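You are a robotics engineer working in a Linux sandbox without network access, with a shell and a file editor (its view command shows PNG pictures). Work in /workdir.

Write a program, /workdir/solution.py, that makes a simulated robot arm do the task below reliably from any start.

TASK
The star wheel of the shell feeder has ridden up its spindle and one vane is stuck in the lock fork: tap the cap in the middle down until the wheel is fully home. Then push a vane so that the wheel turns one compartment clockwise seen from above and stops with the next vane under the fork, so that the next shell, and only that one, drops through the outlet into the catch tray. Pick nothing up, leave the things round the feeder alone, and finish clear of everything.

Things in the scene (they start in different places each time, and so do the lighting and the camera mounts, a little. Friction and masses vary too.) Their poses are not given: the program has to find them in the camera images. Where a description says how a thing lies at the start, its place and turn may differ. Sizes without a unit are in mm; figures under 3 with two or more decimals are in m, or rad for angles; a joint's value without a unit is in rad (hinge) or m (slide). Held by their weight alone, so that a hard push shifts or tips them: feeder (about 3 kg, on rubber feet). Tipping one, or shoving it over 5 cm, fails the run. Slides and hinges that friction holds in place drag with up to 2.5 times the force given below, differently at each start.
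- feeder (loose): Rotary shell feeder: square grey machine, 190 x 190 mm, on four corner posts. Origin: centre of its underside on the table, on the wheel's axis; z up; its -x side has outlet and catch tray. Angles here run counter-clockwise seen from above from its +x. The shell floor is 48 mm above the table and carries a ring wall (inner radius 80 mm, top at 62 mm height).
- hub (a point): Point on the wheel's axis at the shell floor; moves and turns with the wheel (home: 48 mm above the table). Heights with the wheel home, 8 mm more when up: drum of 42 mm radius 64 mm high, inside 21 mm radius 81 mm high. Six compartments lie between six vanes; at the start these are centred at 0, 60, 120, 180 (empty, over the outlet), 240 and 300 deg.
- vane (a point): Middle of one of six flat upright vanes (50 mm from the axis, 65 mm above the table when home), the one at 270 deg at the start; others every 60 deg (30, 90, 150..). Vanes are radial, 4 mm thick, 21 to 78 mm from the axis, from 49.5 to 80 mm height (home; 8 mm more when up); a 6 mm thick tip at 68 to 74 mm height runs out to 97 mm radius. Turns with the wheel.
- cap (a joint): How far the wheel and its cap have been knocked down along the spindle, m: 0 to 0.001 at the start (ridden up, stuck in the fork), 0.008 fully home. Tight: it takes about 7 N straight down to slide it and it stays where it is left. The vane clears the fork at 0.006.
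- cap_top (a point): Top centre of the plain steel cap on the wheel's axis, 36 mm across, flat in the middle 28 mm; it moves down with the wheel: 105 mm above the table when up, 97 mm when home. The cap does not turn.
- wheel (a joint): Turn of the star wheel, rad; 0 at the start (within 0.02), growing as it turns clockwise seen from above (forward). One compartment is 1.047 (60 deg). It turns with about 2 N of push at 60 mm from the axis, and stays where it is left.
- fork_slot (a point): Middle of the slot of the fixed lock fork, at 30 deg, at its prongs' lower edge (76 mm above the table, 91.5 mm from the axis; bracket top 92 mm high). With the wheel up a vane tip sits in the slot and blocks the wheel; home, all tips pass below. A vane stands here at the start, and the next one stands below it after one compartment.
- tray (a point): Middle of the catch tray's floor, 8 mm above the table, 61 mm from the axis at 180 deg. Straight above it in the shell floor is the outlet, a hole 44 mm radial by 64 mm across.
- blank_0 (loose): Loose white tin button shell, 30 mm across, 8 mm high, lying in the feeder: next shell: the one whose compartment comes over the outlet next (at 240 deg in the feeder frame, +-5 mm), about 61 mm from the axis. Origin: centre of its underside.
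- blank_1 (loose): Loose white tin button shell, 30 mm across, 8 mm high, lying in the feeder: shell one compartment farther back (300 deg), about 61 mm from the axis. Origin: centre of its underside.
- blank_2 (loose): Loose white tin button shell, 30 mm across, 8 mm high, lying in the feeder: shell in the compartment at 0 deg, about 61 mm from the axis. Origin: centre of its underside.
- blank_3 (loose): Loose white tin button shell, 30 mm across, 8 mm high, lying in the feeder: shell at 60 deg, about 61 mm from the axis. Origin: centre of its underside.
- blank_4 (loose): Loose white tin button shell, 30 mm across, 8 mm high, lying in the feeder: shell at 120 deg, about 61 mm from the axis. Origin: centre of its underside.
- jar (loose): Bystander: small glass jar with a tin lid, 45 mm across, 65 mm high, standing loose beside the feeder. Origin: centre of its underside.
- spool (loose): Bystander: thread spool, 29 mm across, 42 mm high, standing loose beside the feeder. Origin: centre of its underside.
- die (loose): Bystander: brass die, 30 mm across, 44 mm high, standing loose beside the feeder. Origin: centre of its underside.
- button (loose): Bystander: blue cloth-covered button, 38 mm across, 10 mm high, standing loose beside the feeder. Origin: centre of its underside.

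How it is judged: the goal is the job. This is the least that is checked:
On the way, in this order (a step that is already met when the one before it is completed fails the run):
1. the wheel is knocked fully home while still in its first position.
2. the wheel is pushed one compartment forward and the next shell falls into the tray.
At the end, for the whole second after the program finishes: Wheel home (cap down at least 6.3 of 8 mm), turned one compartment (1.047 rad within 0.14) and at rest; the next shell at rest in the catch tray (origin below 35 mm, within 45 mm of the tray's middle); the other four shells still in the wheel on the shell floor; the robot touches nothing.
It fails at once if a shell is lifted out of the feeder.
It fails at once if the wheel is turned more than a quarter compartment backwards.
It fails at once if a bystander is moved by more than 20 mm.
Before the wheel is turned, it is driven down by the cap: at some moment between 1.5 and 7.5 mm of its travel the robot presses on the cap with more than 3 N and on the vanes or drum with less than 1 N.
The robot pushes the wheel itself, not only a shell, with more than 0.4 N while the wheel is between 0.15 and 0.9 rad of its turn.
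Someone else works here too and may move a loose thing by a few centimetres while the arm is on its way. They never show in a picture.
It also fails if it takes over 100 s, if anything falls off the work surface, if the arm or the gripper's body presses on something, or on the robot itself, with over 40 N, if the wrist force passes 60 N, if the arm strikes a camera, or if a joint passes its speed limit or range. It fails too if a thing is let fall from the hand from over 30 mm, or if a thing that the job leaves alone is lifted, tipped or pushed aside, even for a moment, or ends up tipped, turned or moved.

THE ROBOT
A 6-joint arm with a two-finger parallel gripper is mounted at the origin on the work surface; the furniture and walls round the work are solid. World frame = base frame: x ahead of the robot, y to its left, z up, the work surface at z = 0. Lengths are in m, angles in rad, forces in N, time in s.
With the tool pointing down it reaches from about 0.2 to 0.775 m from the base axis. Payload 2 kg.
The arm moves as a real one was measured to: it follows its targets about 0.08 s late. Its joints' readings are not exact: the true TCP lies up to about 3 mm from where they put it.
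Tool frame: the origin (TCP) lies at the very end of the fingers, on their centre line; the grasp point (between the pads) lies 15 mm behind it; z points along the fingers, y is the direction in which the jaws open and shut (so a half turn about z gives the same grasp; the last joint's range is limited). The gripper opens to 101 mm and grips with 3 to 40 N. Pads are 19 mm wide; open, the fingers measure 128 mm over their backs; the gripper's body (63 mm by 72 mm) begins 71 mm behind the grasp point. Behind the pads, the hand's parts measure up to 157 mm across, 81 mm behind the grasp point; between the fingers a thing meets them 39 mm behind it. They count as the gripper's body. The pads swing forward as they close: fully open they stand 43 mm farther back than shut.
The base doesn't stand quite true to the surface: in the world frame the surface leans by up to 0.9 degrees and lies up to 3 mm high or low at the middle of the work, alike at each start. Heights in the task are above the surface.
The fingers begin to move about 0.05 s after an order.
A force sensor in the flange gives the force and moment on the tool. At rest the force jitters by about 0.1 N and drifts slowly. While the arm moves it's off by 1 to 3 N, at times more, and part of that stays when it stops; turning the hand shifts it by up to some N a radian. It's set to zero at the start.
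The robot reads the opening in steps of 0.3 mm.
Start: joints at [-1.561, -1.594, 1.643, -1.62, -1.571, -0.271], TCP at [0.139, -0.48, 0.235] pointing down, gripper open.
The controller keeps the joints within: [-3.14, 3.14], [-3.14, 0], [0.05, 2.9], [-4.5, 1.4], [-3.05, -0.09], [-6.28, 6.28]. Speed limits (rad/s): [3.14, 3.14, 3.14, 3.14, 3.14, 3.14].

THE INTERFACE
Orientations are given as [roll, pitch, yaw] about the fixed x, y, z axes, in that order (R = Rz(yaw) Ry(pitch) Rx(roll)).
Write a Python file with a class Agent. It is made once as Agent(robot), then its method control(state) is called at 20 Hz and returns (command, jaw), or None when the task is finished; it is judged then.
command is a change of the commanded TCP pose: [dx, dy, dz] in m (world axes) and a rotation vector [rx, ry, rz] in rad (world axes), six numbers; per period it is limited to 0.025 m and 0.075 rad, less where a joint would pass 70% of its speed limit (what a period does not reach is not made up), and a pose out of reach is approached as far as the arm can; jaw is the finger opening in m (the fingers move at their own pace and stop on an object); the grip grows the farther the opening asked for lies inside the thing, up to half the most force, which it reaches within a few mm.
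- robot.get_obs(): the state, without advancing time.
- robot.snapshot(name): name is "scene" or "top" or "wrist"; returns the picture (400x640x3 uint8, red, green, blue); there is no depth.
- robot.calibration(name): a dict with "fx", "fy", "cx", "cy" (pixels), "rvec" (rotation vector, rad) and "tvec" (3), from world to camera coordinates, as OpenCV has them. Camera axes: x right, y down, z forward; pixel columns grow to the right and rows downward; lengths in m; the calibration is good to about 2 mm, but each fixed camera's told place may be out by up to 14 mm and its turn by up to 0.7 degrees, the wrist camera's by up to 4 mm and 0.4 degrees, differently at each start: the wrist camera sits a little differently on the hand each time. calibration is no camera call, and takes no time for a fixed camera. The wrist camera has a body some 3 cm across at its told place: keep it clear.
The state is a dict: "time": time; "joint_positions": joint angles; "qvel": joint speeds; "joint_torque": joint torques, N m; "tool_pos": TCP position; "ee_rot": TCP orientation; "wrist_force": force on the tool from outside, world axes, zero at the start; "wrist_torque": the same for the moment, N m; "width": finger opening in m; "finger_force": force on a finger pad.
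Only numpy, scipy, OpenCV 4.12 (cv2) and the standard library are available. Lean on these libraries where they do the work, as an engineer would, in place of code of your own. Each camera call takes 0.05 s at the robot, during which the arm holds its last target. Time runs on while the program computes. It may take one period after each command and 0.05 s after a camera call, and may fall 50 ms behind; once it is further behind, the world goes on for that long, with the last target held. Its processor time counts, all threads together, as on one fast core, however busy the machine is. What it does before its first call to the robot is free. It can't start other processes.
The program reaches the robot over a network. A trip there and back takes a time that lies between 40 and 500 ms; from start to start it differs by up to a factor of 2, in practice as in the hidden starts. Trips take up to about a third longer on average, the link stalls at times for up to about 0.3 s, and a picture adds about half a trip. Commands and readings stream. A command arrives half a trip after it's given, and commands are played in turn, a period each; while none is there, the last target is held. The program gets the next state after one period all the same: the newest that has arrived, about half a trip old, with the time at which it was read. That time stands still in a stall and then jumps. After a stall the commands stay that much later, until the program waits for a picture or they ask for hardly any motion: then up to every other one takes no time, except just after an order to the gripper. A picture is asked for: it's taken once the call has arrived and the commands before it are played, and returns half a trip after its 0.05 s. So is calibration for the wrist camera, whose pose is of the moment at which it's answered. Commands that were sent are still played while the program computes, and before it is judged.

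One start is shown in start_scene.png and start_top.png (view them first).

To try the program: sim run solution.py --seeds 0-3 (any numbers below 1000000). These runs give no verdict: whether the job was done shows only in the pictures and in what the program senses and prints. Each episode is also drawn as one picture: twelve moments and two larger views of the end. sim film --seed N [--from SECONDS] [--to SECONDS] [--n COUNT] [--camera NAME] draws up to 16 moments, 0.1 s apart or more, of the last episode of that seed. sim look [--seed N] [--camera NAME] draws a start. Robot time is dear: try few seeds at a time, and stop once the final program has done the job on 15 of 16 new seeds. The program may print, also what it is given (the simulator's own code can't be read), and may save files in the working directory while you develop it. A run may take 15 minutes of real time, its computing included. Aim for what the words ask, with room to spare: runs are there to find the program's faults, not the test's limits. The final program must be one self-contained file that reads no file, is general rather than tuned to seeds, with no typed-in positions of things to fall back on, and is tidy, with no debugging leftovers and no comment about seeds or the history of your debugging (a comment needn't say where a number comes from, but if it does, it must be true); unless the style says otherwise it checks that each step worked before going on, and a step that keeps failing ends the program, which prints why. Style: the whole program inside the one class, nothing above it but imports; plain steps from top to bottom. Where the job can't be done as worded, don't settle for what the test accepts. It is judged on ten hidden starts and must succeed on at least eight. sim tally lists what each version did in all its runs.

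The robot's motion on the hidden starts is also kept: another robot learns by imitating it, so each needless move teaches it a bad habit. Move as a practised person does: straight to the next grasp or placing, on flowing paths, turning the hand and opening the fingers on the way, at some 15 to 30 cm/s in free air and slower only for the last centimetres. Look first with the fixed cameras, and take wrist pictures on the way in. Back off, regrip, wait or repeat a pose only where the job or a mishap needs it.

View /workdir/start_scene.png

View /workdir/start_top.png

```bash
cd /workdir; ls -la; sim --help; sim run --help; sim look --help; sim film --help; nproc; python3 -c "import cv2,scipy,numpy;print(cv2.__version__,scipy.__version__,numpy.__version__)"
```

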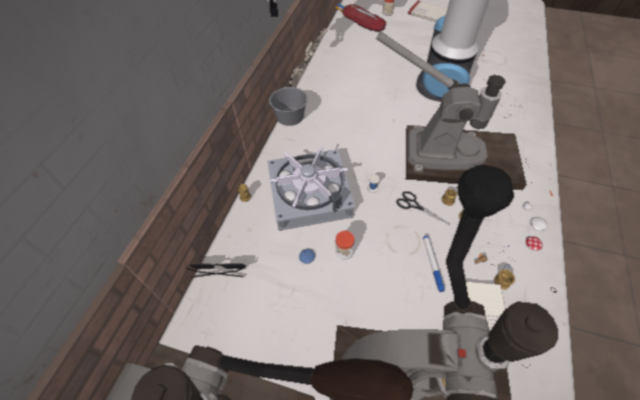

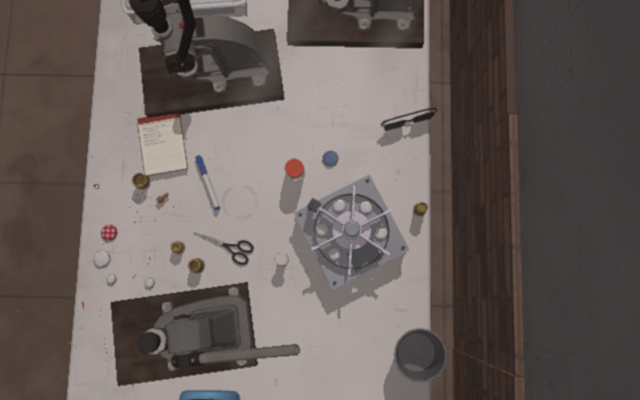

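```text
total 628
drwxr-xr-x  3 agent agent   4096 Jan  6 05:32 .
drwxr-xr-x 23 root  root    4096 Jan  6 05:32 ..
drwxr-xr-x  2 agent agent   4096 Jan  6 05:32 pics
-rw-r--r--  1 agent agent 293950 Jan  1  1970 start_scene.png
-rw-r--r--  1 agent agent 334475 Jan  1  1970 start_top.png
usage: sim [-h] {run,look,film,tally} ...

positional arguments:
  {run,look,film,tally}

options:
  -h, --help            show this help message and exit
usage: sim run [-h] [--seeds SEEDS] [--film] program

positional arguments:
  program

options:
  -h, --help     show this help message and exit
  --seeds SEEDS
  --film
usage: sim look [-h] [--seed SEED] [--camera CAMERA]

options:
  -h, --help       show this help message and exit
  --seed SEED
  --camera CAMERA
usage: sim film [-h] [--seed SEED] [--from START] [--to STOP] [--n N]
                [--camera CAMERA]

options:
  -h, --help       show this help message and exit
  --seed SEED
  --from START
  --to STOP
  --n N
  --camera CAMERA
4
4.12.0 1.16.1 2.3.5
```

```bash
cd /workdir; for s in 0 1 2; do sim look --seed $s; done; sim look --seed 0 --camera wrist;  sim look --seed 0 --camera top; ls -la pics; sim tally
```

```text
picture: /workdir/pics/look_1.png
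picture: /workdir/pics/look_2.png
picture: /workdir/pics/look_3.png
picture: /workdir/pics/look_4.png
picture: /workdir/pics/look_5.png
total 1564
drwxr-xr-x 2 agent agent   4096 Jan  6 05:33 .
drwxr-xr-x 3 agent agent   4096 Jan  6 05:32 ..
-rw-r--r-- 1 agent agent 285772 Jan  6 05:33 look_1.png
-rw-r--r-- 1 agent agent 292698 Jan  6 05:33 look_2.png
-rw-r--r-- 1 agent agent 299968 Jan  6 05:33 look_3.png
-rw-r--r-- 1 agent agent 371831 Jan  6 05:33 look_4.png
-rw-r--r-- 1 agent agent 334965 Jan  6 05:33 look_5.png
no runs yet
```

```bash
cd /workdir; mkdir -p data; cat > grab.py <<'E'
import numpy as np, cv2, pickle, os, glob
class Agent:
    def __init__(s, robot):
        s.r=robot
    def control(s, st):
        r=s.r
        n=len(glob.glob('/workdir/data/s*.pkl'))
        d={'st':st}
        for c in ('scene','top','wrist'):
            t=r.get_obs()['time']
            d[c]=r.snapshot(c); d[c+'_cal']=r.calibration(c)
            print(c,t,r.get_obs()['time'],d[c+'_cal'])
        print(st)
        pickle.dump(d,open('/workdir/data/s%d.pkl'%n,'wb'))
        return None
E
sim run grab.py --seeds 0-7; ls data
```

View /workdir/pics/look_4.png

```text
seed 0: ran (3.04 s)
  peaks (forces smoothed over 0.04 s; joint_speed as a share of its limit): {'wrist_N': 0.03, 'joint_speed': 0.0}
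  printed:
    scene 0.0 0.3333 {'fx': 375.2963865395868, 'fy': 375.2963865395868, 'cx': 322.03113520877343, 'cy': 190.62376862966272, 'rvec': array([ 1.63276727,  2.09221655, -0.72243858]), 'tvec': array([ 0.36020337, -0.33721178,  1.23008818])}
    top 0.3333 0.8167 {'fx': 609.3874290664216, 'fy': 609.3874290664216, 'cx': 325.8742087039213, 'cy': 197.19409191138556, 'rvec': array([ 2.14911882, -2.15471698,  0.15806731]), 'tvec': array([-0.19624656,  0.61614618,  1.32029195])}
    wrist 0.8167 1.6 {'fx': 446.3374199611213, 'fy': 446.3374199611213, 'cx': 323.22567558719356, 'cy': 208.59402393593274, 'rvec': array([-0.42141661,  3.00333225,  0.58170927]), 'tvec': array([0.00599558, 0.39015405, 0.59730183])}
    {'time': 0.0, 'joint_positions': array([-1.561296, -1.5939  ,  1.6434  , -1.6203  , -1.5708  , -0.271308]), 'qvel': array([ 8.06046213e-04, -4.63382090e-04, -1.62466678e-03, -7.26101958e-04,
           -1.32885705e-03,  9.81434539e-05]), 'joint_torque': array([ 1.06884676e-01, -2.17585307e+01, -2.24860173e+01, -2.43171266e+00,
           -7.01146032e-03,  1.72575450e-02]), 'tool_pos': array([ 0.13856899, -0.48040814,  0.23499387]), 'ee_rot': array([ 3.14158813e+00, -2.55445470e-06, -1.28998800e+00]), 'wrist_force': array([0., 0., 0.]), 'wrist_torque': array([-8.06386705e-05, -1.13461186e-03,  6.86338511e-04]), 'finger_force': 0.0, 'width': 0.10082}
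seed 1: ran (3.32 s)
  peaks (forces smoothed over 0.04 s; joint_speed as a share of its limit): {'wrist_N': 0.03, 'joint_speed': 0.0}
  printed:
    scene 0.0 0.3667 {'fx': 375.2963865395868, 'fy': 375.2963865395868, 'cx': 322.03113520877343, 'cy': 190.62376862966272, 'rvec': array([ 1.62632223,  2.14053183, -0.68087611]), 'tvec': array([ 0.36087513, -0.40204939,  1.22315249])}
    top 0.3667 0.95 {'fx': 609.3874290664216, 'fy': 609.3874290664216, 'cx': 325.8742087039213, 'cy': 197.19409191138556, 'rvec': array([ 2.1437518 , -2.18413484,  0.13157162]), 'tvec': array([-0.1941869 ,  0.57635025,  1.325101  ])}
    wrist 0.95 1.85 {'fx': 446.3374199611213, 'fy': 446.3374199611213, 'cx': 323.22567558719356, 'cy': 208.59402393593274, 'rvec': array([-0.42141671,  3.00333229,  0.58170941]), 'tvec': array([0.00599558, 0.39015462, 0.59729948])}
    {'time': 0.0, 'joint_positions': array([-1.561296, -1.5939  ,  1.6434  , -1.6203  , -1.5708  , -0.271296]), 'qvel': array([-0.00024893,  0.0002803 , -0.00139966, -0.00015466,  0.0016068 ,
            0.00142928]), 'joint_torque': array([  0.11620821, -21.81491006, -22.46473773,  -2.42532763,
             0.0404992 ,   0.04009766]), 'tool_pos': array([ 0.13856899, -0.48040814,  0.23499387]), 'ee_rot': array([ 3.14158813e+00, -2.55450898e-06, -1.29000000e+00]), 'wrist_force': array([0., 0., 0.]), 'wrist_torque': array([0.0131508 , 0.00876669, 0.00495536]), 'finger_force': 0.0, 'width': 0.10082}
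seed 2: ran (3.43 s)
  peaks (forces smoothed over 0.04 s; joint_speed as a share of its limit): {'wrist_N': 0.03, 'joint_speed': 0.0}
  printed:
    scene 0.0 0.4083 {'fx': 375.2963865395868, 'fy': 375.2963865395868, 'cx': 322.03113520877343, 'cy': 190.62376862966272, 'rvec': array([ 1.59764707,  2.15017953, -0.68640372]), 'tvec': array([ 0.37896136, -0.35585174,  1.21274406])}
    top 0.4083 1.0 {'fx': 609.3874290664216, 'fy': 609.3874290664216, 'cx': 325.8742087039213, 'cy': 197.19409191138556, 'rvec': array([ 2.11470349, -2.18070259,  0.14874239]), 'tvec': array([-0.18925829,  0.60906408,  1.35062048])}
    wrist 1.0 1.9417 {'fx': 446.3374199611213, 'fy': 446.3374199611213, 'cx': 323.22567558719356, 'cy': 208.59402393593274, 'rvec': array([-0.4214169 ,  3.00333218,  0.581709  ]), 'tvec': array([0.00600008, 0.39015931, 0.59729544])}
    {'time': 0.0, 'joint_positions': array([-1.561296, -1.5939  ,  1.6434  , -1.6203  , -1.5708  , -0.271296]), 'qvel': array([-0.00043917, -0.00067219,  0.00087323,  0.00045926,  0.00086759,
           -0.00102362]), 'joint_torque': array([ 1.07039130e-01, -2.18528089e+01, -2.24876975e+01, -2.43256977e+00,
           -3.11019792e-03, -3.09107949e-02]), 'tool_pos': array([ 0.13856899, -0.48040814,  0.23499387]), 'ee_rot': array([ 3.14158813e+00, -2.55450898e-06, -1.29000000e+00]), 'wrist_force': array([0., 0., 0.]), 'wrist_torque': array([-0.00020188,  0.00191052,  0.00144071]), 'finger_force': 0.0, 'width': 0.10082}
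seed 3: ran (2.85 s)
  peaks (forces smoothed over 0.04 s; joint_speed as a share of its limit): {'wrist_N': 0.03, 'joint_speed': 0.0}
  printed:
    scene 0.0 0.3083 {'fx': 375.2963865395868, 'fy': 375.2963865395868, 'cx': 322.03113520877343, 'cy': 190.62376862966272, 'rvec': array([ 1.61942629,  2.11988503, -0.69549622]), 'tvec': array([ 0.3488237 , -0.35992407,  1.23334669])}
    top 0.3083 0.725 {'fx': 609.3874290664216, 'fy': 609.3874290664216, 'cx': 325.8742087039213, 'cy': 197.19409191138556, 'rvec': array([ 2.14781326, -2.17327573,  0.13996733]), 'tvec': array([-0.20978393,  0.59598608,  1.35072204])}
    wrist 0.725 1.425 {'fx': 446.3374199611213, 'fy': 446.3374199611213, 'cx': 323.22567558719356, 'cy': 208.59402393593274, 'rvec': array([-0.42141659,  3.00333216,  0.58170873]), 'tvec': array([0.00599707, 0.39015571, 0.59730094])}
    {'time': 0.0, 'joint_positions': array([-1.561296, -1.5939  ,  1.6434  , -1.6203  , -1.5708  , -0.271296]), 'qvel': array([-6.90411365e-04,  7.73612462e-04,  7.00417982e-05,  7.62943940e-04,
           -3.58181096e-04, -6.65362519e-04]), 'joint_torque': array([ 7.10540795e-02, -2.19164827e+01, -2.24973836e+01, -2.38433406e+00,
            1.71784936e-02, -6.10599861e-03]), 'tool_pos': array([ 0.13856899, -0.48040814,  0.23499387]), 'ee_rot': array([ 3.14158813e+00, -2.55450898e-06, -1.29000000e+00]), 'wrist_force': array([0., 0., 0.]), 'wrist_torque': array([-0.01035289,  0.00162155,  0.00789227]), 'finger_force': 0.0, 'width': 0.10082}
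seed 4: ran (3.18 s)
  peaks (forces smoothed over 0.04 s; joint_speed as a share of its limit): {'wrist_N': 0.03, 'joint_speed': 0.0}
  printed:
    scene 0.0 0.375 {'fx': 375.2963865395868, 'fy': 375.2963865395868, 'cx': 322.03113520877343, 'cy': 190.62376862966272, 'rvec': array([ 1.5820314 ,  2.17364754, -0.70228289]), 'tvec': array([ 0.39367609, -0.3565799 ,  1.2369332 ])}
    top 0.375 0.8833 {'fx': 609.3874290664216, 'fy': 609.3874290664216, 'cx': 325.8742087039213, 'cy': 197.19409191138556, 'rvec': array([ 2.11204241, -2.19249084,  0.16506083]), 'tvec': array([-0.19445767,  0.61716781,  1.30094337])}
    wrist 0.8833 1.7333 {'fx': 446.3374199611213, 'fy': 446.3374199611213, 'cx': 323.22567558719356, 'cy': 208.59402393593274, 'rvec': array([-0.42141668,  3.00333226,  0.58170888]), 'tvec': array([0.00599377, 0.39015359, 0.59729925])}
    {'time': 0.0, 'joint_positions': array([-1.561296, -1.5939  ,  1.6434  , -1.6203  , -1.5708  , -0.271296]), 'qvel': array([-0.00012357,  0.00037263, -0.00053084, -0.00077214, -0.00076093,
            0.00046104]), 'joint_torque': array([  0.09954103, -21.88616807, -22.49757617,  -2.41551974,
            -0.04156081,  -0.02346794]), 'tool_pos': array([ 0.13856899, -0.48040814,  0.23499387]), 'ee_rot': array([ 3.14158813e+00, -2.55450898e-06, -1.29000000e+00]), 'wrist_force': array([0., 0., 0.]), 'wrist_torque': array([ 0.00183652, -0.00343491,  0.01607368]), 'finger_force': 0.0, 'width': 0.10082}
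seed 5: ran (2.86 s)
  peaks (forces smoothed over 0.04 s; joint_speed as a share of its limit): {'wrist_N': 0.03, 'joint_speed': 0.0}
  printed:
    scene 0.0 0.3083 {'fx': 375.2963865395868, 'fy': 375.2963865395868, 'cx': 322.03113520877343, 'cy': 190.62376862966272, 'rvec': array([ 1.60992041,  2.14305525, -0.72405054]), 'tvec': array([ 0.37637648, -0.36634567,  1.22293043])}
    top 0.3083 0.7417 {'fx': 609.3874290664216, 'fy': 609.3874290664216, 'cx': 325.8742087039213, 'cy': 197.19409191138556, 'rvec': array([ 2.12081497, -2.17374561,  0.1696197 ]), 'tvec': array([-0.1991748 ,  0.60626161,  1.33255629])}
    wrist 0.7417 1.4333 {'fx': 446.3374199611213, 'fy': 446.3374199611213, 'cx': 323.22567558719356, 'cy': 208.59402393593274, 'rvec': array([-0.42141659,  3.00333216,  0.58170873]), 'tvec': array([0.00600029, 0.3901591 , 0.59729716])}
    {'time': 0.0, 'joint_positions': array([-1.561296, -1.5939  ,  1.6434  , -1.6203  , -1.5708  , -0.271308]), 'qvel': array([ 4.57712560e-04,  1.62143208e-03, -8.40673931e-04, -1.45280106e-03,
            4.13380852e-04,  7.41568474e-05]), 'joint_torque': array([ 1.03793813e-01, -2.19649682e+01, -2.25406402e+01, -2.39570316e+00,
           -5.31003398e-02,  2.00763413e-02]), 'tool_pos': array([ 0.13856899, -0.48040814,  0.23499387]), 'ee_rot': array([ 3.14158813e+00, -2.55445470e-06, -1.28998800e+00]), 'wrist_force': array([0., 0., 0.]), 'wrist_torque': array([-0.01546917, -0.00544068, -0.00131974]), 'finger_force': 0.0, 'width': 0.10082}
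seed 6: ran (3.87 s)
  peaks (forces smoothed over 0.04 s; joint_speed as a share of its limit): {'wrist_N': 0.03, 'joint_speed': 0.0}
  printed:
    scene 0.0 0.475 {'fx': 375.2963865395868, 'fy': 375.2963865395868, 'cx': 322.03113520877343, 'cy': 190.62376862966272, 'rvec': array([ 1.62157358,  2.14070188, -0.71519818]), 'tvec': array([ 0.36972638, -0.36943678,  1.24838009])}
    top 0.475 1.1917 {'fx': 609.3874290664216, 'fy': 609.3874290664216, 'cx': 325.8742087039213, 'cy': 197.19409191138556, 'rvec': array([ 2.18293631, -2.1239692 ,  0.15297227]), 'tvec': array([-0.23852932,  0.58221769,  1.34771994])}
    wrist 1.1917 2.3417 {'fx': 446.3374199611213, 'fy': 446.3374199611213, 'cx': 323.22567558719356, 'cy': 208.59402393593274, 'rvec': array([-0.42141675,  3.00333213,  0.5817091 ]), 'tvec': array([0.00599565, 0.39015469, 0.59730029])}
    {'time': 0.0, 'joint_positions': array([-1.561296, -1.5939  ,  1.6434  , -1.6203  , -1.5708  , -0.271296]), 'qvel': array([-7.81553827e-04,  1.32667914e-03,  1.54766141e-05, -8.92596159e-04,
           -5.45547660e-04,  5.74850804e-04]), 'joint_torque': array([ 8.61715765e-02, -2.18907060e+01, -2.24905422e+01, -2.37522839e+00,
            3.80372213e-02,  1.92851410e-02]), 'tool_pos': array([ 0.13856899, -0.48040814,  0.23499387]), 'ee_rot': array([ 3.14158813e+00, -2.55450898e-06, -1.29000000e+00]), 'wrist_force': array([0., 0., 0.]), 'wrist_torque': array([ 0.00191333, -0.01035221,  0.00713823]), 'finger_force': 0.0, 'width': 0.10082}
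seed 7: ran (3.14 s)
  peaks (forces smoothed over 0.04 s; joint_speed as a share of its limit): {'wrist_N': 0.03, 'joint_speed': 0.0}
  printed:
    scene 0.0 0.35 {'fx': 375.2963865395868, 'fy': 375.2963865395868, 'cx': 322.03113520877343, 'cy': 190.62376862966272, 'rvec': array([ 1.6025918 ,  2.14524143, -0.71329456]), 'tvec': array([ 0.38231313, -0.34513882,  1.2009585 ])}
    top 0.35 0.8583 {'fx': 609.3874290664216, 'fy': 609.3874290664216, 'cx': 325.8742087039213, 'cy': 197.19409191138556, 'rvec': array([ 2.15721564, -2.17936358,  0.17558504]), 'tvec': array([-0.22855326,  0.59256309,  1.31019599])}
    wrist 0.8583 1.6917 {'fx': 446.3374199611213, 'fy': 446.3374199611213, 'cx': 323.22567558719356, 'cy': 208.59402393593274, 'rvec': array([-0.42141675,  3.00333223,  0.58170946]), 'tvec': array([0.00599352, 0.39015311, 0.59729933])}
    {'time': 0.0, 'joint_positions': array([-1.561296, -1.5939  ,  1.6434  , -1.6203  , -1.5708  , -0.271308]), 'qvel': array([-5.65179721e-04,  6.89997632e-05, -1.63064955e-05,  4.62206588e-05,
            1.20819166e-03, -7.83699545e-04]), 'joint_torque': array([  0.09842463, -21.84223132, -22.52539065,  -2.33422548,
            -0.03605437,  -0.05973243]), 'tool_pos': array([ 0.13856899, -0.48040814,  0.23499387]), 'ee_rot': array([ 3.14158813e+00, -2.55445470e-06, -1.28998800e+00]), 'wrist_force': array([0., 0., 0.]), 'wrist_torque': array([ 0.0121993 , -0.00425216, -0.01126366]), 'finger_force': 0.0, 'width': 0.10082}
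8 run
s0.pkl
s1.pkl
```

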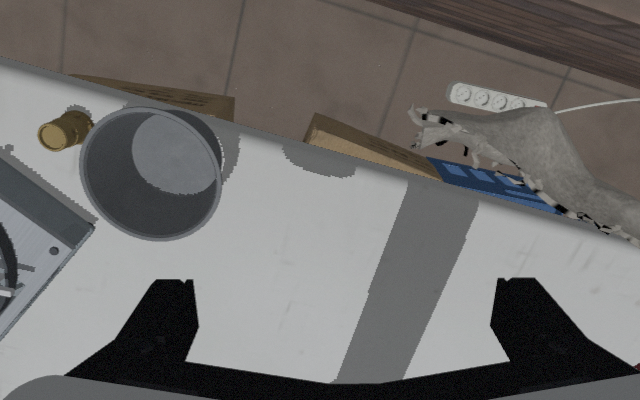

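```bash
cd /workdir; ls data pics; cat > v.py <<'E'
import pickle,glob,cv2,numpy as np
from scipy.spatial.transform import Rotation as R
rows=[]
for f in sorted(glob.glob('data/s*.pkl')):
    d=pickle.load(open(f,'rb'))
    for c in ('scene','top','wrist'):
        k=d[c+'_cal'];Rm=R.from_rotvec(k['rvec']).as_matrix();C=-Rm.T@k['tvec']
        print(c,C,Rm[2])
    Rt=R.from_euler('xyz',d['st']['ee_rot']).as_matrix()
    print(Rt.T@(C-d['st']['tool_pos']),'\n',Rt.T@Rm.T)
    rows.append(np.hstack([d[c] for c in ('scene','top','wrist')]))
cv2.imwrite('a.png',np.vstack(rows)[...,::-1])
E
python3 v.py
```

View /workdir/a.png

```text
data:
s0.pkl
s1.pkl

pics:
look_1.png
look_2.png
look_3.png
look_4.png
look_5.png
scene [ 1.07872425 -0.07106441  0.77696281] [-0.57416647 -0.15332505 -0.80425388]
top [ 0.42278859 -0.20736104  1.41488867] [ 0.12296323 -0.00679489 -0.99238796]
wrist [ 0.16710634 -0.56065337  0.40837375] [-0.10343756  0.35884769 -0.92764703]
[ 0.08501117 -0.00518127 -0.17337969] 
 [[-1.85158528e-03 -9.27644227e-01 -3.73460520e-01]
 [ 9.99998056e-01 -1.97106365e-03 -6.19499534e-05]
 [-6.78646940e-04 -3.73459909e-01  9.27646072e-01]]
scene [ 1.0577326  -0.07748857  0.76340207] [-0.567898   -0.17563346 -0.80414225]
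top [ 0.41450966 -0.1915489   1.38255991] [ 0.12990321 -0.03182735 -0.99101573]
wrist [ 0.16710205 -0.56065164  0.40837299] [-0.10343741  0.35884814 -0.92764687]
[ 0.08500839 -0.0051766  -0.17337893] 
 [[-1.86354725e-03 -9.27644048e-01 -3.73460905e-01]
 [ 9.99998034e-01 -1.98204642e-03 -6.67004861e-05]
 [-6.78342540e-04 -3.73460294e-01  9.27645918e-01]]
```

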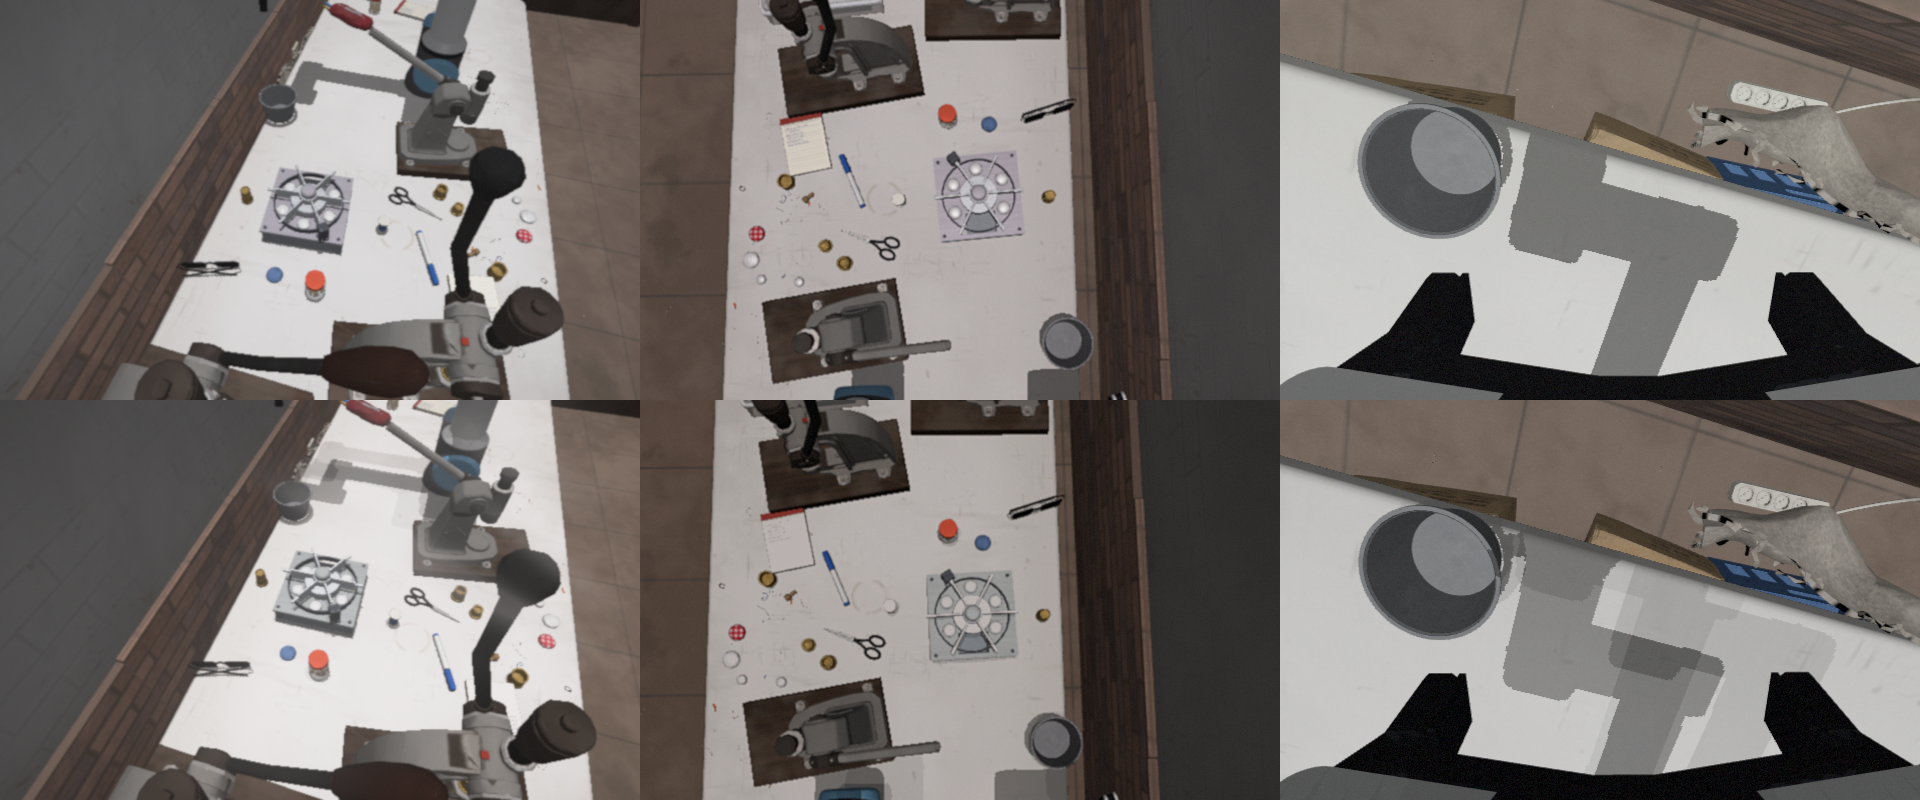

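```bash
cd /workdir; for s in $(seq 0 15); do p=$(sim look --seed $s --camera top | sed 's/picture: //'); cp $p data/top_$s.png; done; python3 -c "
import cv2,numpy as np
im=[cv2.resize(cv2.imread(f'data/top_{s}.png')[80:330,220:470],None,fx=2,fy=2,interpolation=cv2.INTER_CUBIC) for s in range(16)]
cv2.imwrite('a.png',np.vstack([np.hstack(im[i*4:i*4+4]) for i in range(4)]))"
```

View /workdir/a.png

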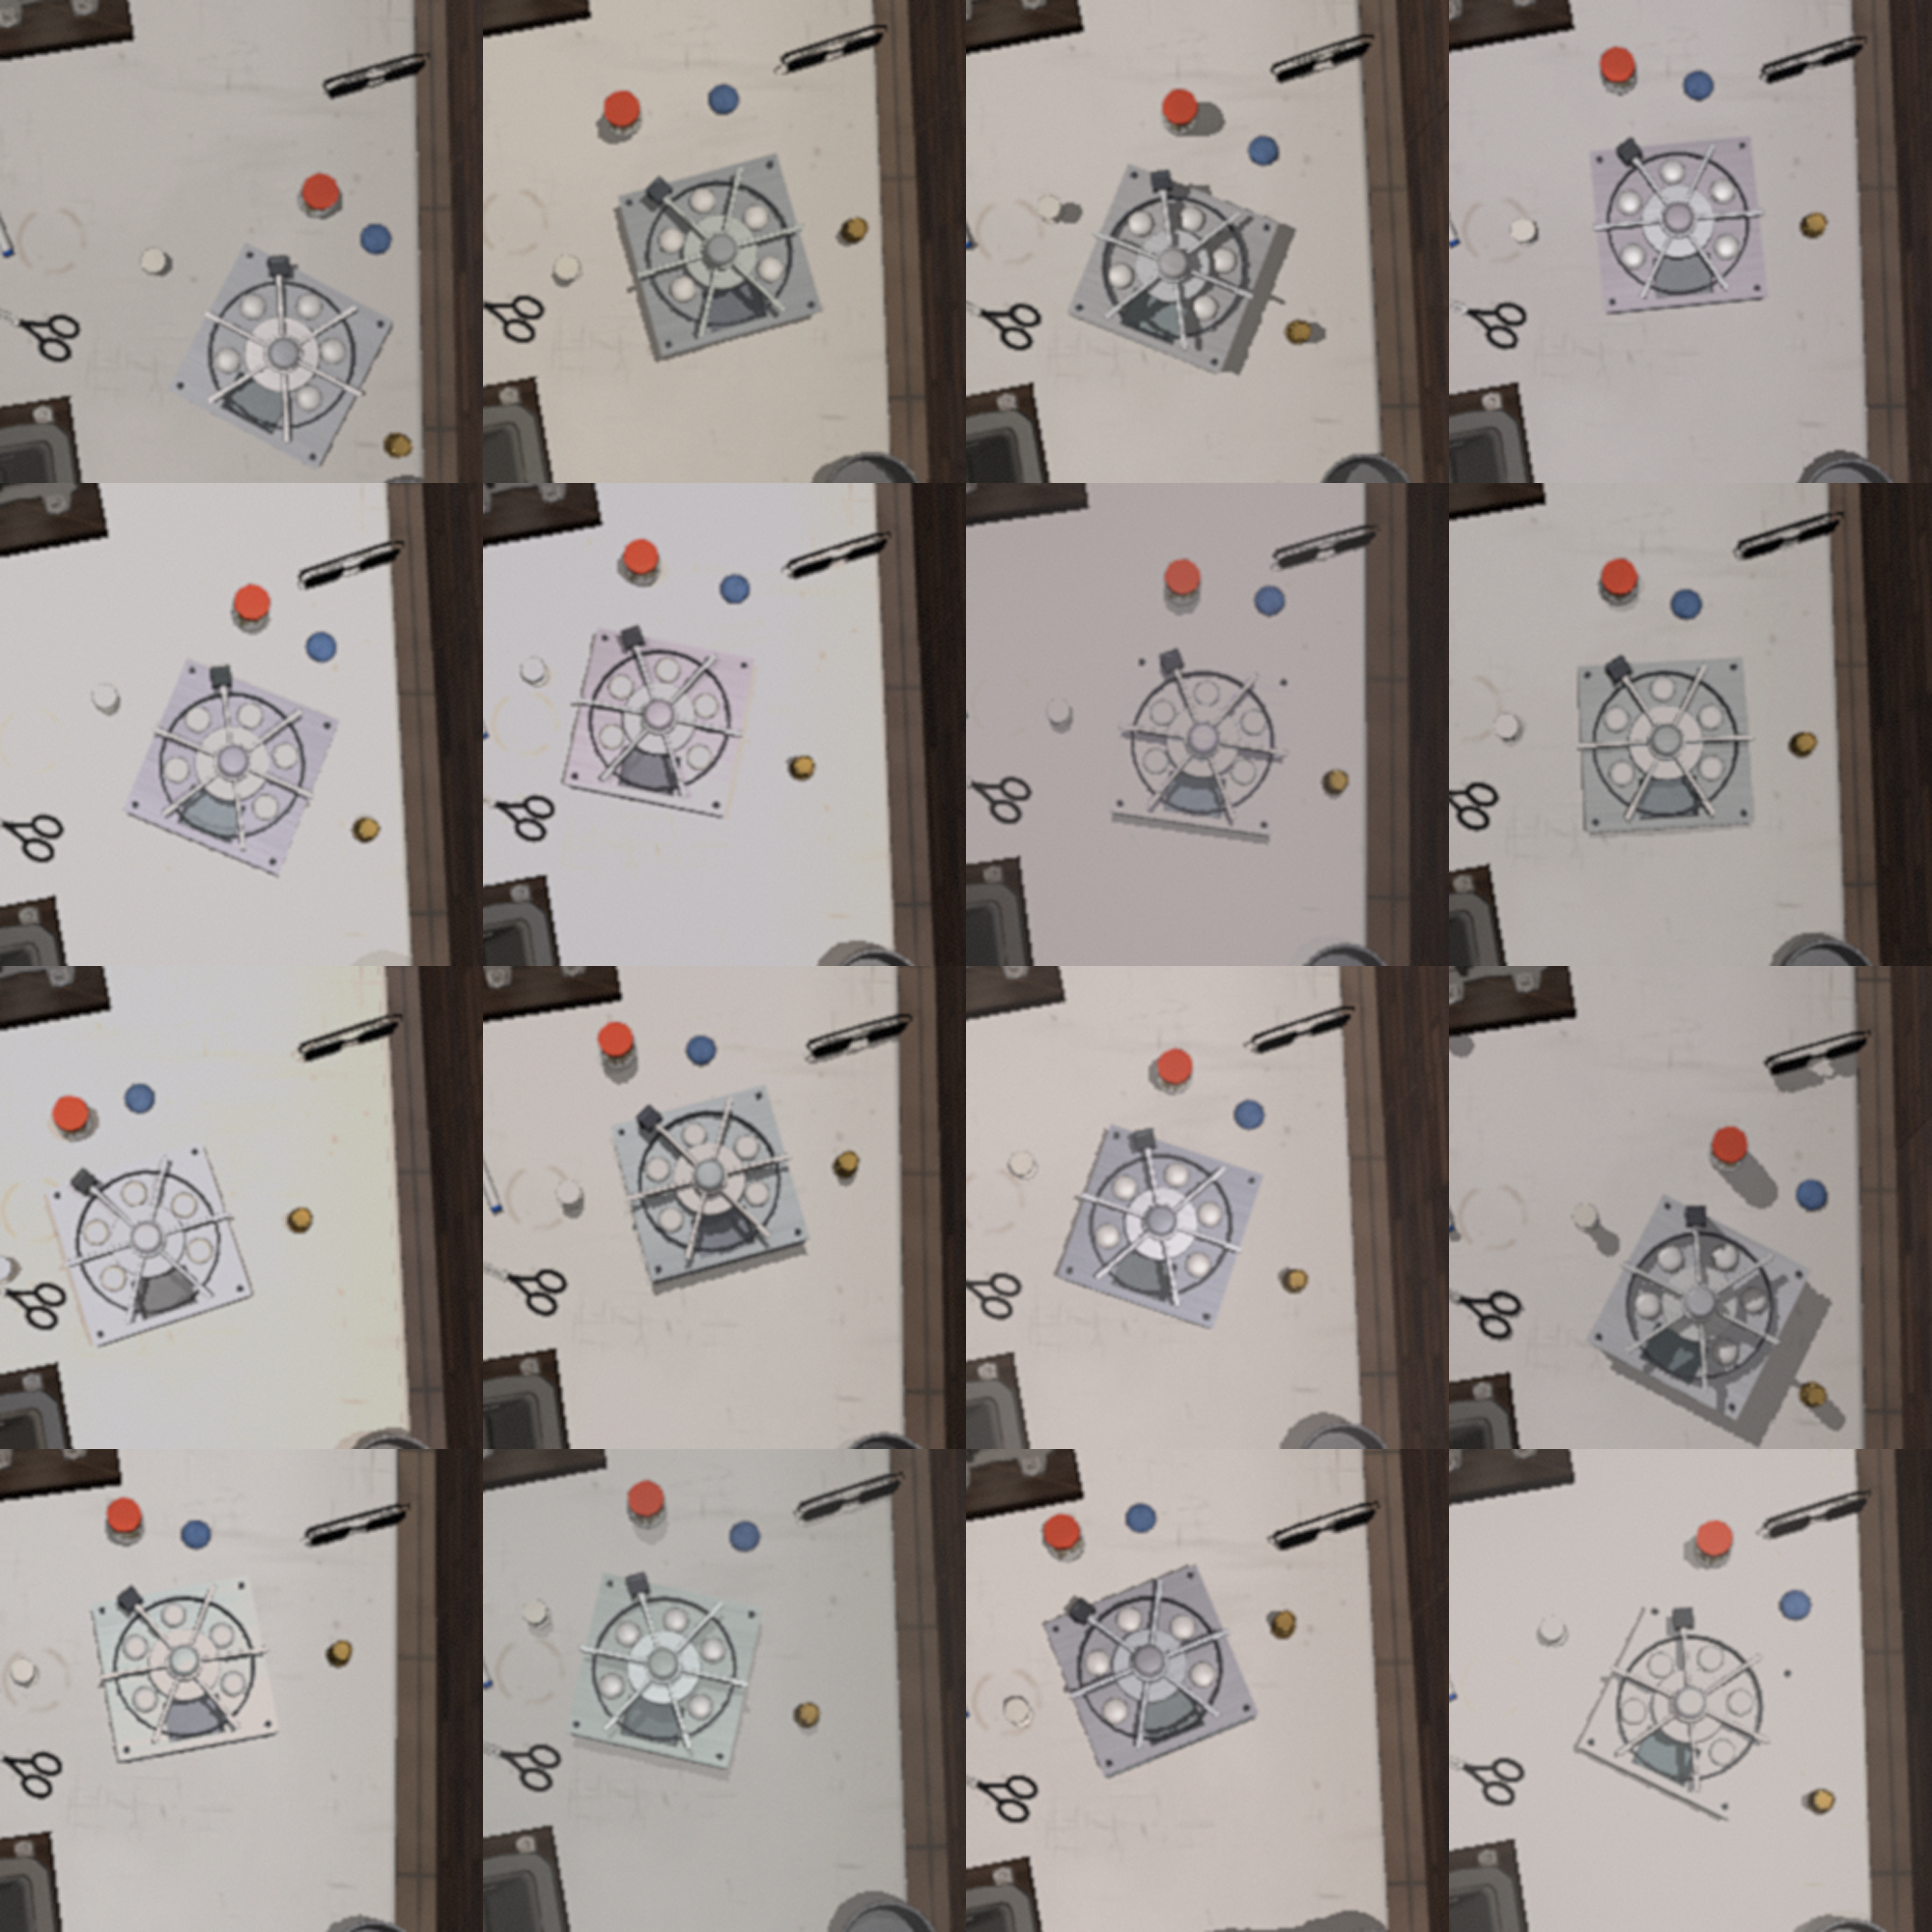

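```bash
cd /workdir; cat > t1.py <<'E'
import pickle,cv2,numpy as np,time
cal=pickle.load(open('data/s0.pkl','rb'))['top_cal']
def project(cal,P):
    R=cv2.Rodrigues(np.asarray(cal['rvec'],float))[0]
    q=P@R.T+cal['tvec']
    return np.stack([cal['fx']*q[...,0]/q[...,2]+cal['cx'],cal['fy']*q[...,1]/q[...,2]+cal['cy']],-1).astype(np.float32)
out=[]
for s in range(16):
    g=cv2.imread(f'data/top_{s}.png',0).astype(np.float32)
    t=time.time()
    px=.002
    X,Y=np.meshgrid(np.arange(0.1,.85,px),np.arange(-.7,.5,px),indexing='ij')
    L=np.log(g+10)
    m=cv2.remap(L,project(cal,np.stack([X,Y,0*X+.062],-1)),None,cv2.INTER_LINEAR,borderMode=cv2.BORDER_REPLICATE)
    bh=np.minimum(cv2.morphologyEx(m,cv2.MORPH_BLACKHAT,cv2.getStructuringElement(cv2.MORPH_ELLIPSE,(7,7))),.3)
    r=np.hypot(*np.mgrid[-48:49,-48:49])*px
    T=np.exp(-((r-.082)/.003)**2).astype(np.float32)
    sc=cv2.matchTemplate(bh,T,cv2.TM_CCOEFF_NORMED)
    _,v,_,(j,i)=cv2.minMaxLoc(sc)
    c=X[i+48,j+48],Y[i+48,j+48]
    cv2.circle(sc,(j,i),15,0,-1)
    print(s,np.round(c,3),round(np.hypot(*c),3),round(v,2),round(sc.max(),2),time.time()-t)
    out.append(cv2.resize(np.exp(m[i-15:i+112,j-15:j+112])-10,None,fx=3,fy=3))
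cv2.imwrite('a.png',np.vstack([np.hstack(out[i*4:i*4+4]) for i in range(4)]))
E
python3 t1.py
```

```text
0 [ 0.442 -0.302] 0.535 0.67 0.22 0.015281438827514648
1 [ 0.56  -0.252] 0.614 0.51 0.23 0.013748645782470703
2 [ 0.544 -0.22 ] 0.587 0.48 0.26 0.013047218322753906
3 [ 0.596 -0.244] 0.644 0.61 0.23 0.01371455192565918
4 [ 0.526 -0.246] 0.581 0.65 0.24 0.01651740074157715
5 [ 0.58  -0.184] 0.608 0.46 0.22 0.014024972915649414
6 [ 0.552 -0.252] 0.607 0.56 0.22 0.016083717346191406
7 [ 0.552 -0.228] 0.597 0.6 0.24 0.014251232147216797
8 [ 0.536 -0.15 ] 0.557 0.57 0.27 0.01680469512939453
9 [ 0.604 -0.24 ] 0.65 0.47 0.23 0.015006542205810547
10 [ 0.554 -0.204] 0.59 0.53 0.23 0.013468503952026367
11 [ 0.46  -0.268] 0.532 0.58 0.24 0.017473936080932617
12 [ 0.602 -0.192] 0.632 0.44 0.23 0.016717910766601562
13 [ 0.6   -0.188] 0.629 0.7 0.23 0.01431727409362793
14 [ 0.6   -0.192] 0.63 0.58 0.22 0.013768196105957031
15 [ 0.554 -0.256] 0.61 0.6 0.23 0.014441490173339844
[ WARN:0@0.389] global loadsave.cpp:1063 imwrite_ Unsupported depth image for selected encoder is fallbacked to CV_8U.
```

```bash
cd /workdir; cat > grab.py <<'E'
import numpy as np, cv2, pickle
def project(cal,P):
    R=cv2.Rodrigues(np.asarray(cal['rvec'],float))[0]
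    q=P@R.T+cal['tvec']
    return np.stack([cal['fx']*q[...,0]/q[...,2]+cal['cx'],cal['fy']*q[...,1]/q[...,2]+cal['cy']],-1).astype(np.float32)
class Agent:
    def __init__(s, robot):
        s.r=robot; s.g=s.run()
    def control(s, st):
        s.st=st
        return next(s.g,None)
    def move(s,p,T):
        p=np.array(p);p0=s.p.copy();n=int(T*20)
        for i in range(1,n+1):
            u=i/n;q=p0+(p-p0)*(u**3*(10-15*u+6*u*u))
            d=q-s.p;s.p=q
            yield np.r_[d,0,0,0],0.0
            s.log.append((s.p.copy(),s.st))
    def pic(s):
        im=s.r.snapshot('wrist');st=s.r.get_obs();cal=s.r.calibration('wrist');st2=s.r.get_obs()
        s.d['w'].append((im,cal,st,st2,s.p.copy()))
        print(s.st['time'],st['time'],st2['time'],s.p,st['tool_pos']-s.p,st2['tool_pos']-s.p,st['width'],st2['wrist_force'])
    def run(s):
        r=s.r;s.p=s.st['tool_pos'].copy();s.log=[]
        s.d=d={'w':[],'log':s.log}
        d['top']=r.snapshot('top');cal=d['cal']=r.calibration('top')
        s.pic()
        g=cv2.cvtColor(d['top'],cv2.COLOR_RGB2GRAY).astype(np.float32)
        px=.002
        X,Y=np.meshgrid(np.arange(0.1,.85,px),np.arange(-.7,.5,px),indexing='ij')
        m=cv2.remap(np.log(g+10),project(cal,np.stack([X,Y,0*X+.062],-1)),None,cv2.INTER_LINEAR,borderMode=cv2.BORDER_REPLICATE)
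        bh=np.minimum(cv2.morphologyEx(m,cv2.MORPH_BLACKHAT,cv2.getStructuringElement(cv2.MORPH_ELLIPSE,(7,7))),.3)
        rr=np.hypot(*np.mgrid[-48:49,-48:49])*px
        sc=cv2.matchTemplate(bh,np.exp(-((rr-.082)/.003)**2).astype(np.float32),cv2.TM_CCOEFF_NORMED)
        _,v,_,(j,i)=cv2.minMaxLoc(sc)
        c=np.array([X[i+48,j+48],Y[i+48,j+48]]);d['c']=c
        yield from s.move([c[0]-.005,c[1]+.02,.21],2.6);s.pic()
        yield from s.move([*c,.135],.8);s.pic()
        d['top2']=r.snapshot('top')
        pickle.dump(d,open('/workdir/data/g_%d_%d.pkl'%(c[0]*1000,-c[1]*1000),'wb'))
E
sim run grab.py --seeds 8-11; sim run grab.py --seeds 15; sim run grab.py --seeds 6; ls data pics
```

```text
seed 8: ran (10.12 s)
  peaks (forces smoothed over 0.04 s; joint_speed as a share of its limit): {'wrist_N': 0.77, 'joint_speed': 0.27}
  printed:
    0.0 1.3167 1.825 [ 0.13856899 -0.48040814  0.23499387] [-5.76490760e-06 -1.66279334e-06  0.00000000e+00] [0. 0. 0.] 0.10082 [ 0.09914653 -0.02904948 -0.17163596]
    4.4167 5.3333 5.8083 [ 0.545 -0.138  0.21 ] [ 1.36897016e-06  5.48417410e-06 -5.40475822e-06] [-7.84970625e-07 -7.91076456e-07  1.14720881e-06] -0.0 [ 0.11292141 -0.05093883  0.4906255 ]
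    6.6083 7.3583 7.8417 [ 0.55  -0.158  0.135] [-4.18460687e-06 -4.11183382e-06 -7.88247771e-06] [ 1.48440725e-06  3.47364165e-07 -6.50390888e-09] -0.0 [-0.10391994  0.32591957  0.33663158]
seed 9: ran (9.41 s)
  peaks (forces smoothed over 0.04 s; joint_speed as a share of its limit): {'wrist_N': 1.15, 'joint_speed': 0.26}
  printed:
    0.0 1.15 1.5583 [ 0.13856899 -0.48040814  0.23499387] [0. 0. 0.] [-5.76490760e-06 -1.66279334e-06  0.00000000e+00] 0.10082 [-0.0485445  -0.18647379 -0.16768277]
    4.1583 4.8583 5.2917 [ 0.617 -0.194  0.21 ] [-6.52155692e-07  2.50047702e-06 -6.76238501e-06] [-1.14343467e-06  2.77742615e-06  8.30564112e-07] -0.0 [-0.50080299 -0.74551407  0.03420591]
    6.0917 6.8083 7.2333 [ 0.622 -0.214  0.135] [-3.13851605e-06 -2.65277023e-06 -1.23325393e-05] [-2.81650056e-07  4.63941329e-06 -4.60467185e-06] -0.0 [-0.35170145 -0.11612953 -0.13170118]
seed 10: ran (8.62 s)
  peaks (forces smoothed over 0.04 s; joint_speed as a share of its limit): {'wrist_N': 0.77, 'joint_speed': 0.25}
  printed:
    0.0 0.9083 1.3083 [ 0.13856899 -0.48040814  0.23499387] [0. 0. 0.] [0. 0. 0.] 0.10082 [ 0.2590831   0.14340047 -0.07123323]
    3.8917 4.4917 4.8333 [ 0.551 -0.194  0.21 ] [ 1.72993669e-06  3.58432813e-06 -5.85621551e-06] [-1.07287108e-06 -2.72334772e-06  9.66726620e-07] -0.0 [-0.71367492 -0.05814123  0.37136242]
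    5.6417 6.2083 6.5833 [ 0.556 -0.214  0.135] [-8.38824031e-06 -2.82250686e-06 -2.42928495e-05] [ 1.92542227e-06 -1.38485491e-06  5.97071429e-06] -0.0 [-0.29522891  0.19705557 -0.20608769]
seed 11: ran (8.99 s)
  peaks (forces smoothed over 0.04 s; joint_speed as a share of its limit): {'wrist_N': 0.87, 'joint_speed': 0.2}
  printed:
    0.0 1.0417 1.4167 [ 0.13856899 -0.48040814  0.23499387] [-5.76490760e-06 -1.66279334e-06  0.00000000e+00] [0. 0. 0.] 0.10082 [-0.03265932  0.08033472  0.1257618 ]
    4.025 4.65 5.0333 [ 0.469 -0.24   0.21 ] [-3.05069978e-06  4.50916602e-06 -9.55911301e-06] [-9.54139999e-08  1.86361989e-06  2.42922170e-06] -0.0 [ 0.1656414  -0.46199813  0.28923971]
    5.8333 6.4667 6.8583 [ 0.474 -0.26   0.135] [-6.39417724e-06  1.74934364e-06 -2.29466720e-05] [ 3.30670715e-06  1.27975252e-06 -1.69174470e-06] -0.0 [-0.26695871 -0.17001501  0.70368545]
seed 8 drawn, picture: /workdir/pics/film_12_8.png
seed 9 drawn, picture: /workdir/pics/film_12_9.png
seed 10 drawn, picture: /workdir/pics/film_12_10.png
seed 11 drawn, picture: /workdir/pics/film_12_11.png
4 run
seed 15: ran (9.26 s)
  peaks (forces smoothed over 0.04 s; joint_speed as a share of its limit): {'wrist_N': 1.38, 'joint_speed': 0.24}
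  printed:
    0.0 1.1083 1.525 [ 0.13856323 -0.4804098   0.23499387] [5.76490760e-06 1.66279334e-06 0.00000000e+00] [0. 0. 0.] 0.10082 [0.13116765 0.00102903 0.00745907]
    4.125 4.8 5.2 [ 0.555 -0.218  0.21 ] [ 3.70939915e-06  7.68703957e-06 -8.56006009e-06] [ 6.28310652e-07  1.34587024e-06 -1.58772172e-06] -0.0 [-0.69409317 -0.12346698  0.18417119]
    6.0 6.6667 7.0833 [ 0.56  -0.238  0.135] [ 9.05804981e-08  4.81834960e-06 -2.25208634e-05] [4.15703494e-06 1.89123743e-06 4.64764011e-08] -0.0 [-0.15552718  0.38419623  0.82668731]
seed 15 drawn, picture: /workdir/pics/film_13_15.png
1 run
seed 6: ran (9.61 s)
  peaks (forces smoothed over 0.04 s; joint_speed as a share of its limit): {'wrist_N': 0.85, 'joint_speed': 0.23}
  printed:
    0.0 1.1917 1.6333 [ 0.13856899 -0.48040814  0.23499387] [0. 0. 0.] [-5.76490760e-06 -1.66279334e-06  0.00000000e+00] 0.10082 [-0.17547509  0.2057652   0.01787019]
    4.2417 4.9833 5.4167 [ 0.545 -0.24   0.21 ] [-9.50537997e-07  3.03159453e-06 -5.04468573e-06] [-1.40230743e-06  3.36920262e-06  1.91807072e-06] -0.0 [-1.28696006 -0.38277459 -0.05626609]
    6.2083 6.9417 7.3833 [ 0.55  -0.26   0.135] [-7.26985084e-06 -1.08748877e-07 -1.39195240e-05] [-3.85260300e-06 -2.78112171e-06 -5.59864961e-06] -0.0 [0.11250351 0.28439375 0.37695812]
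seed 6 drawn, picture: /workdir/pics/film_14_6.png
1 run
data:
g_474_259.pkl
g_550_157.pkl
g_550_259.pkl
g_556_213.pkl
g_560_237.pkl
g_622_213.pkl
s0.pkl
s1.pkl
top_0.png
top_1.png
top_10.png
top_11.png
top_12.png
top_13.png
top_14.png
top_15.png
top_2.png
top_3.png
top_4.png
top_5.png
top_6.png
top_7.png
top_8.png
top_9.png

pics:
film_12_10.png
film_12_11.png
film_12_8.png
film_12_9.png
film_13_15.png
film_14_6.png
look_1.png
look_10.png
look_11.png
look_12.png
look_13.png
look_14.png
look_15.png
look_16.png
look_17.png
look_18.png
look_19.png
look_2.png
look_20.png
look_21.png
look_3.png
look_4.png
look_5.png
look_6.png
look_7.png
look_8.png
look_9.png
```

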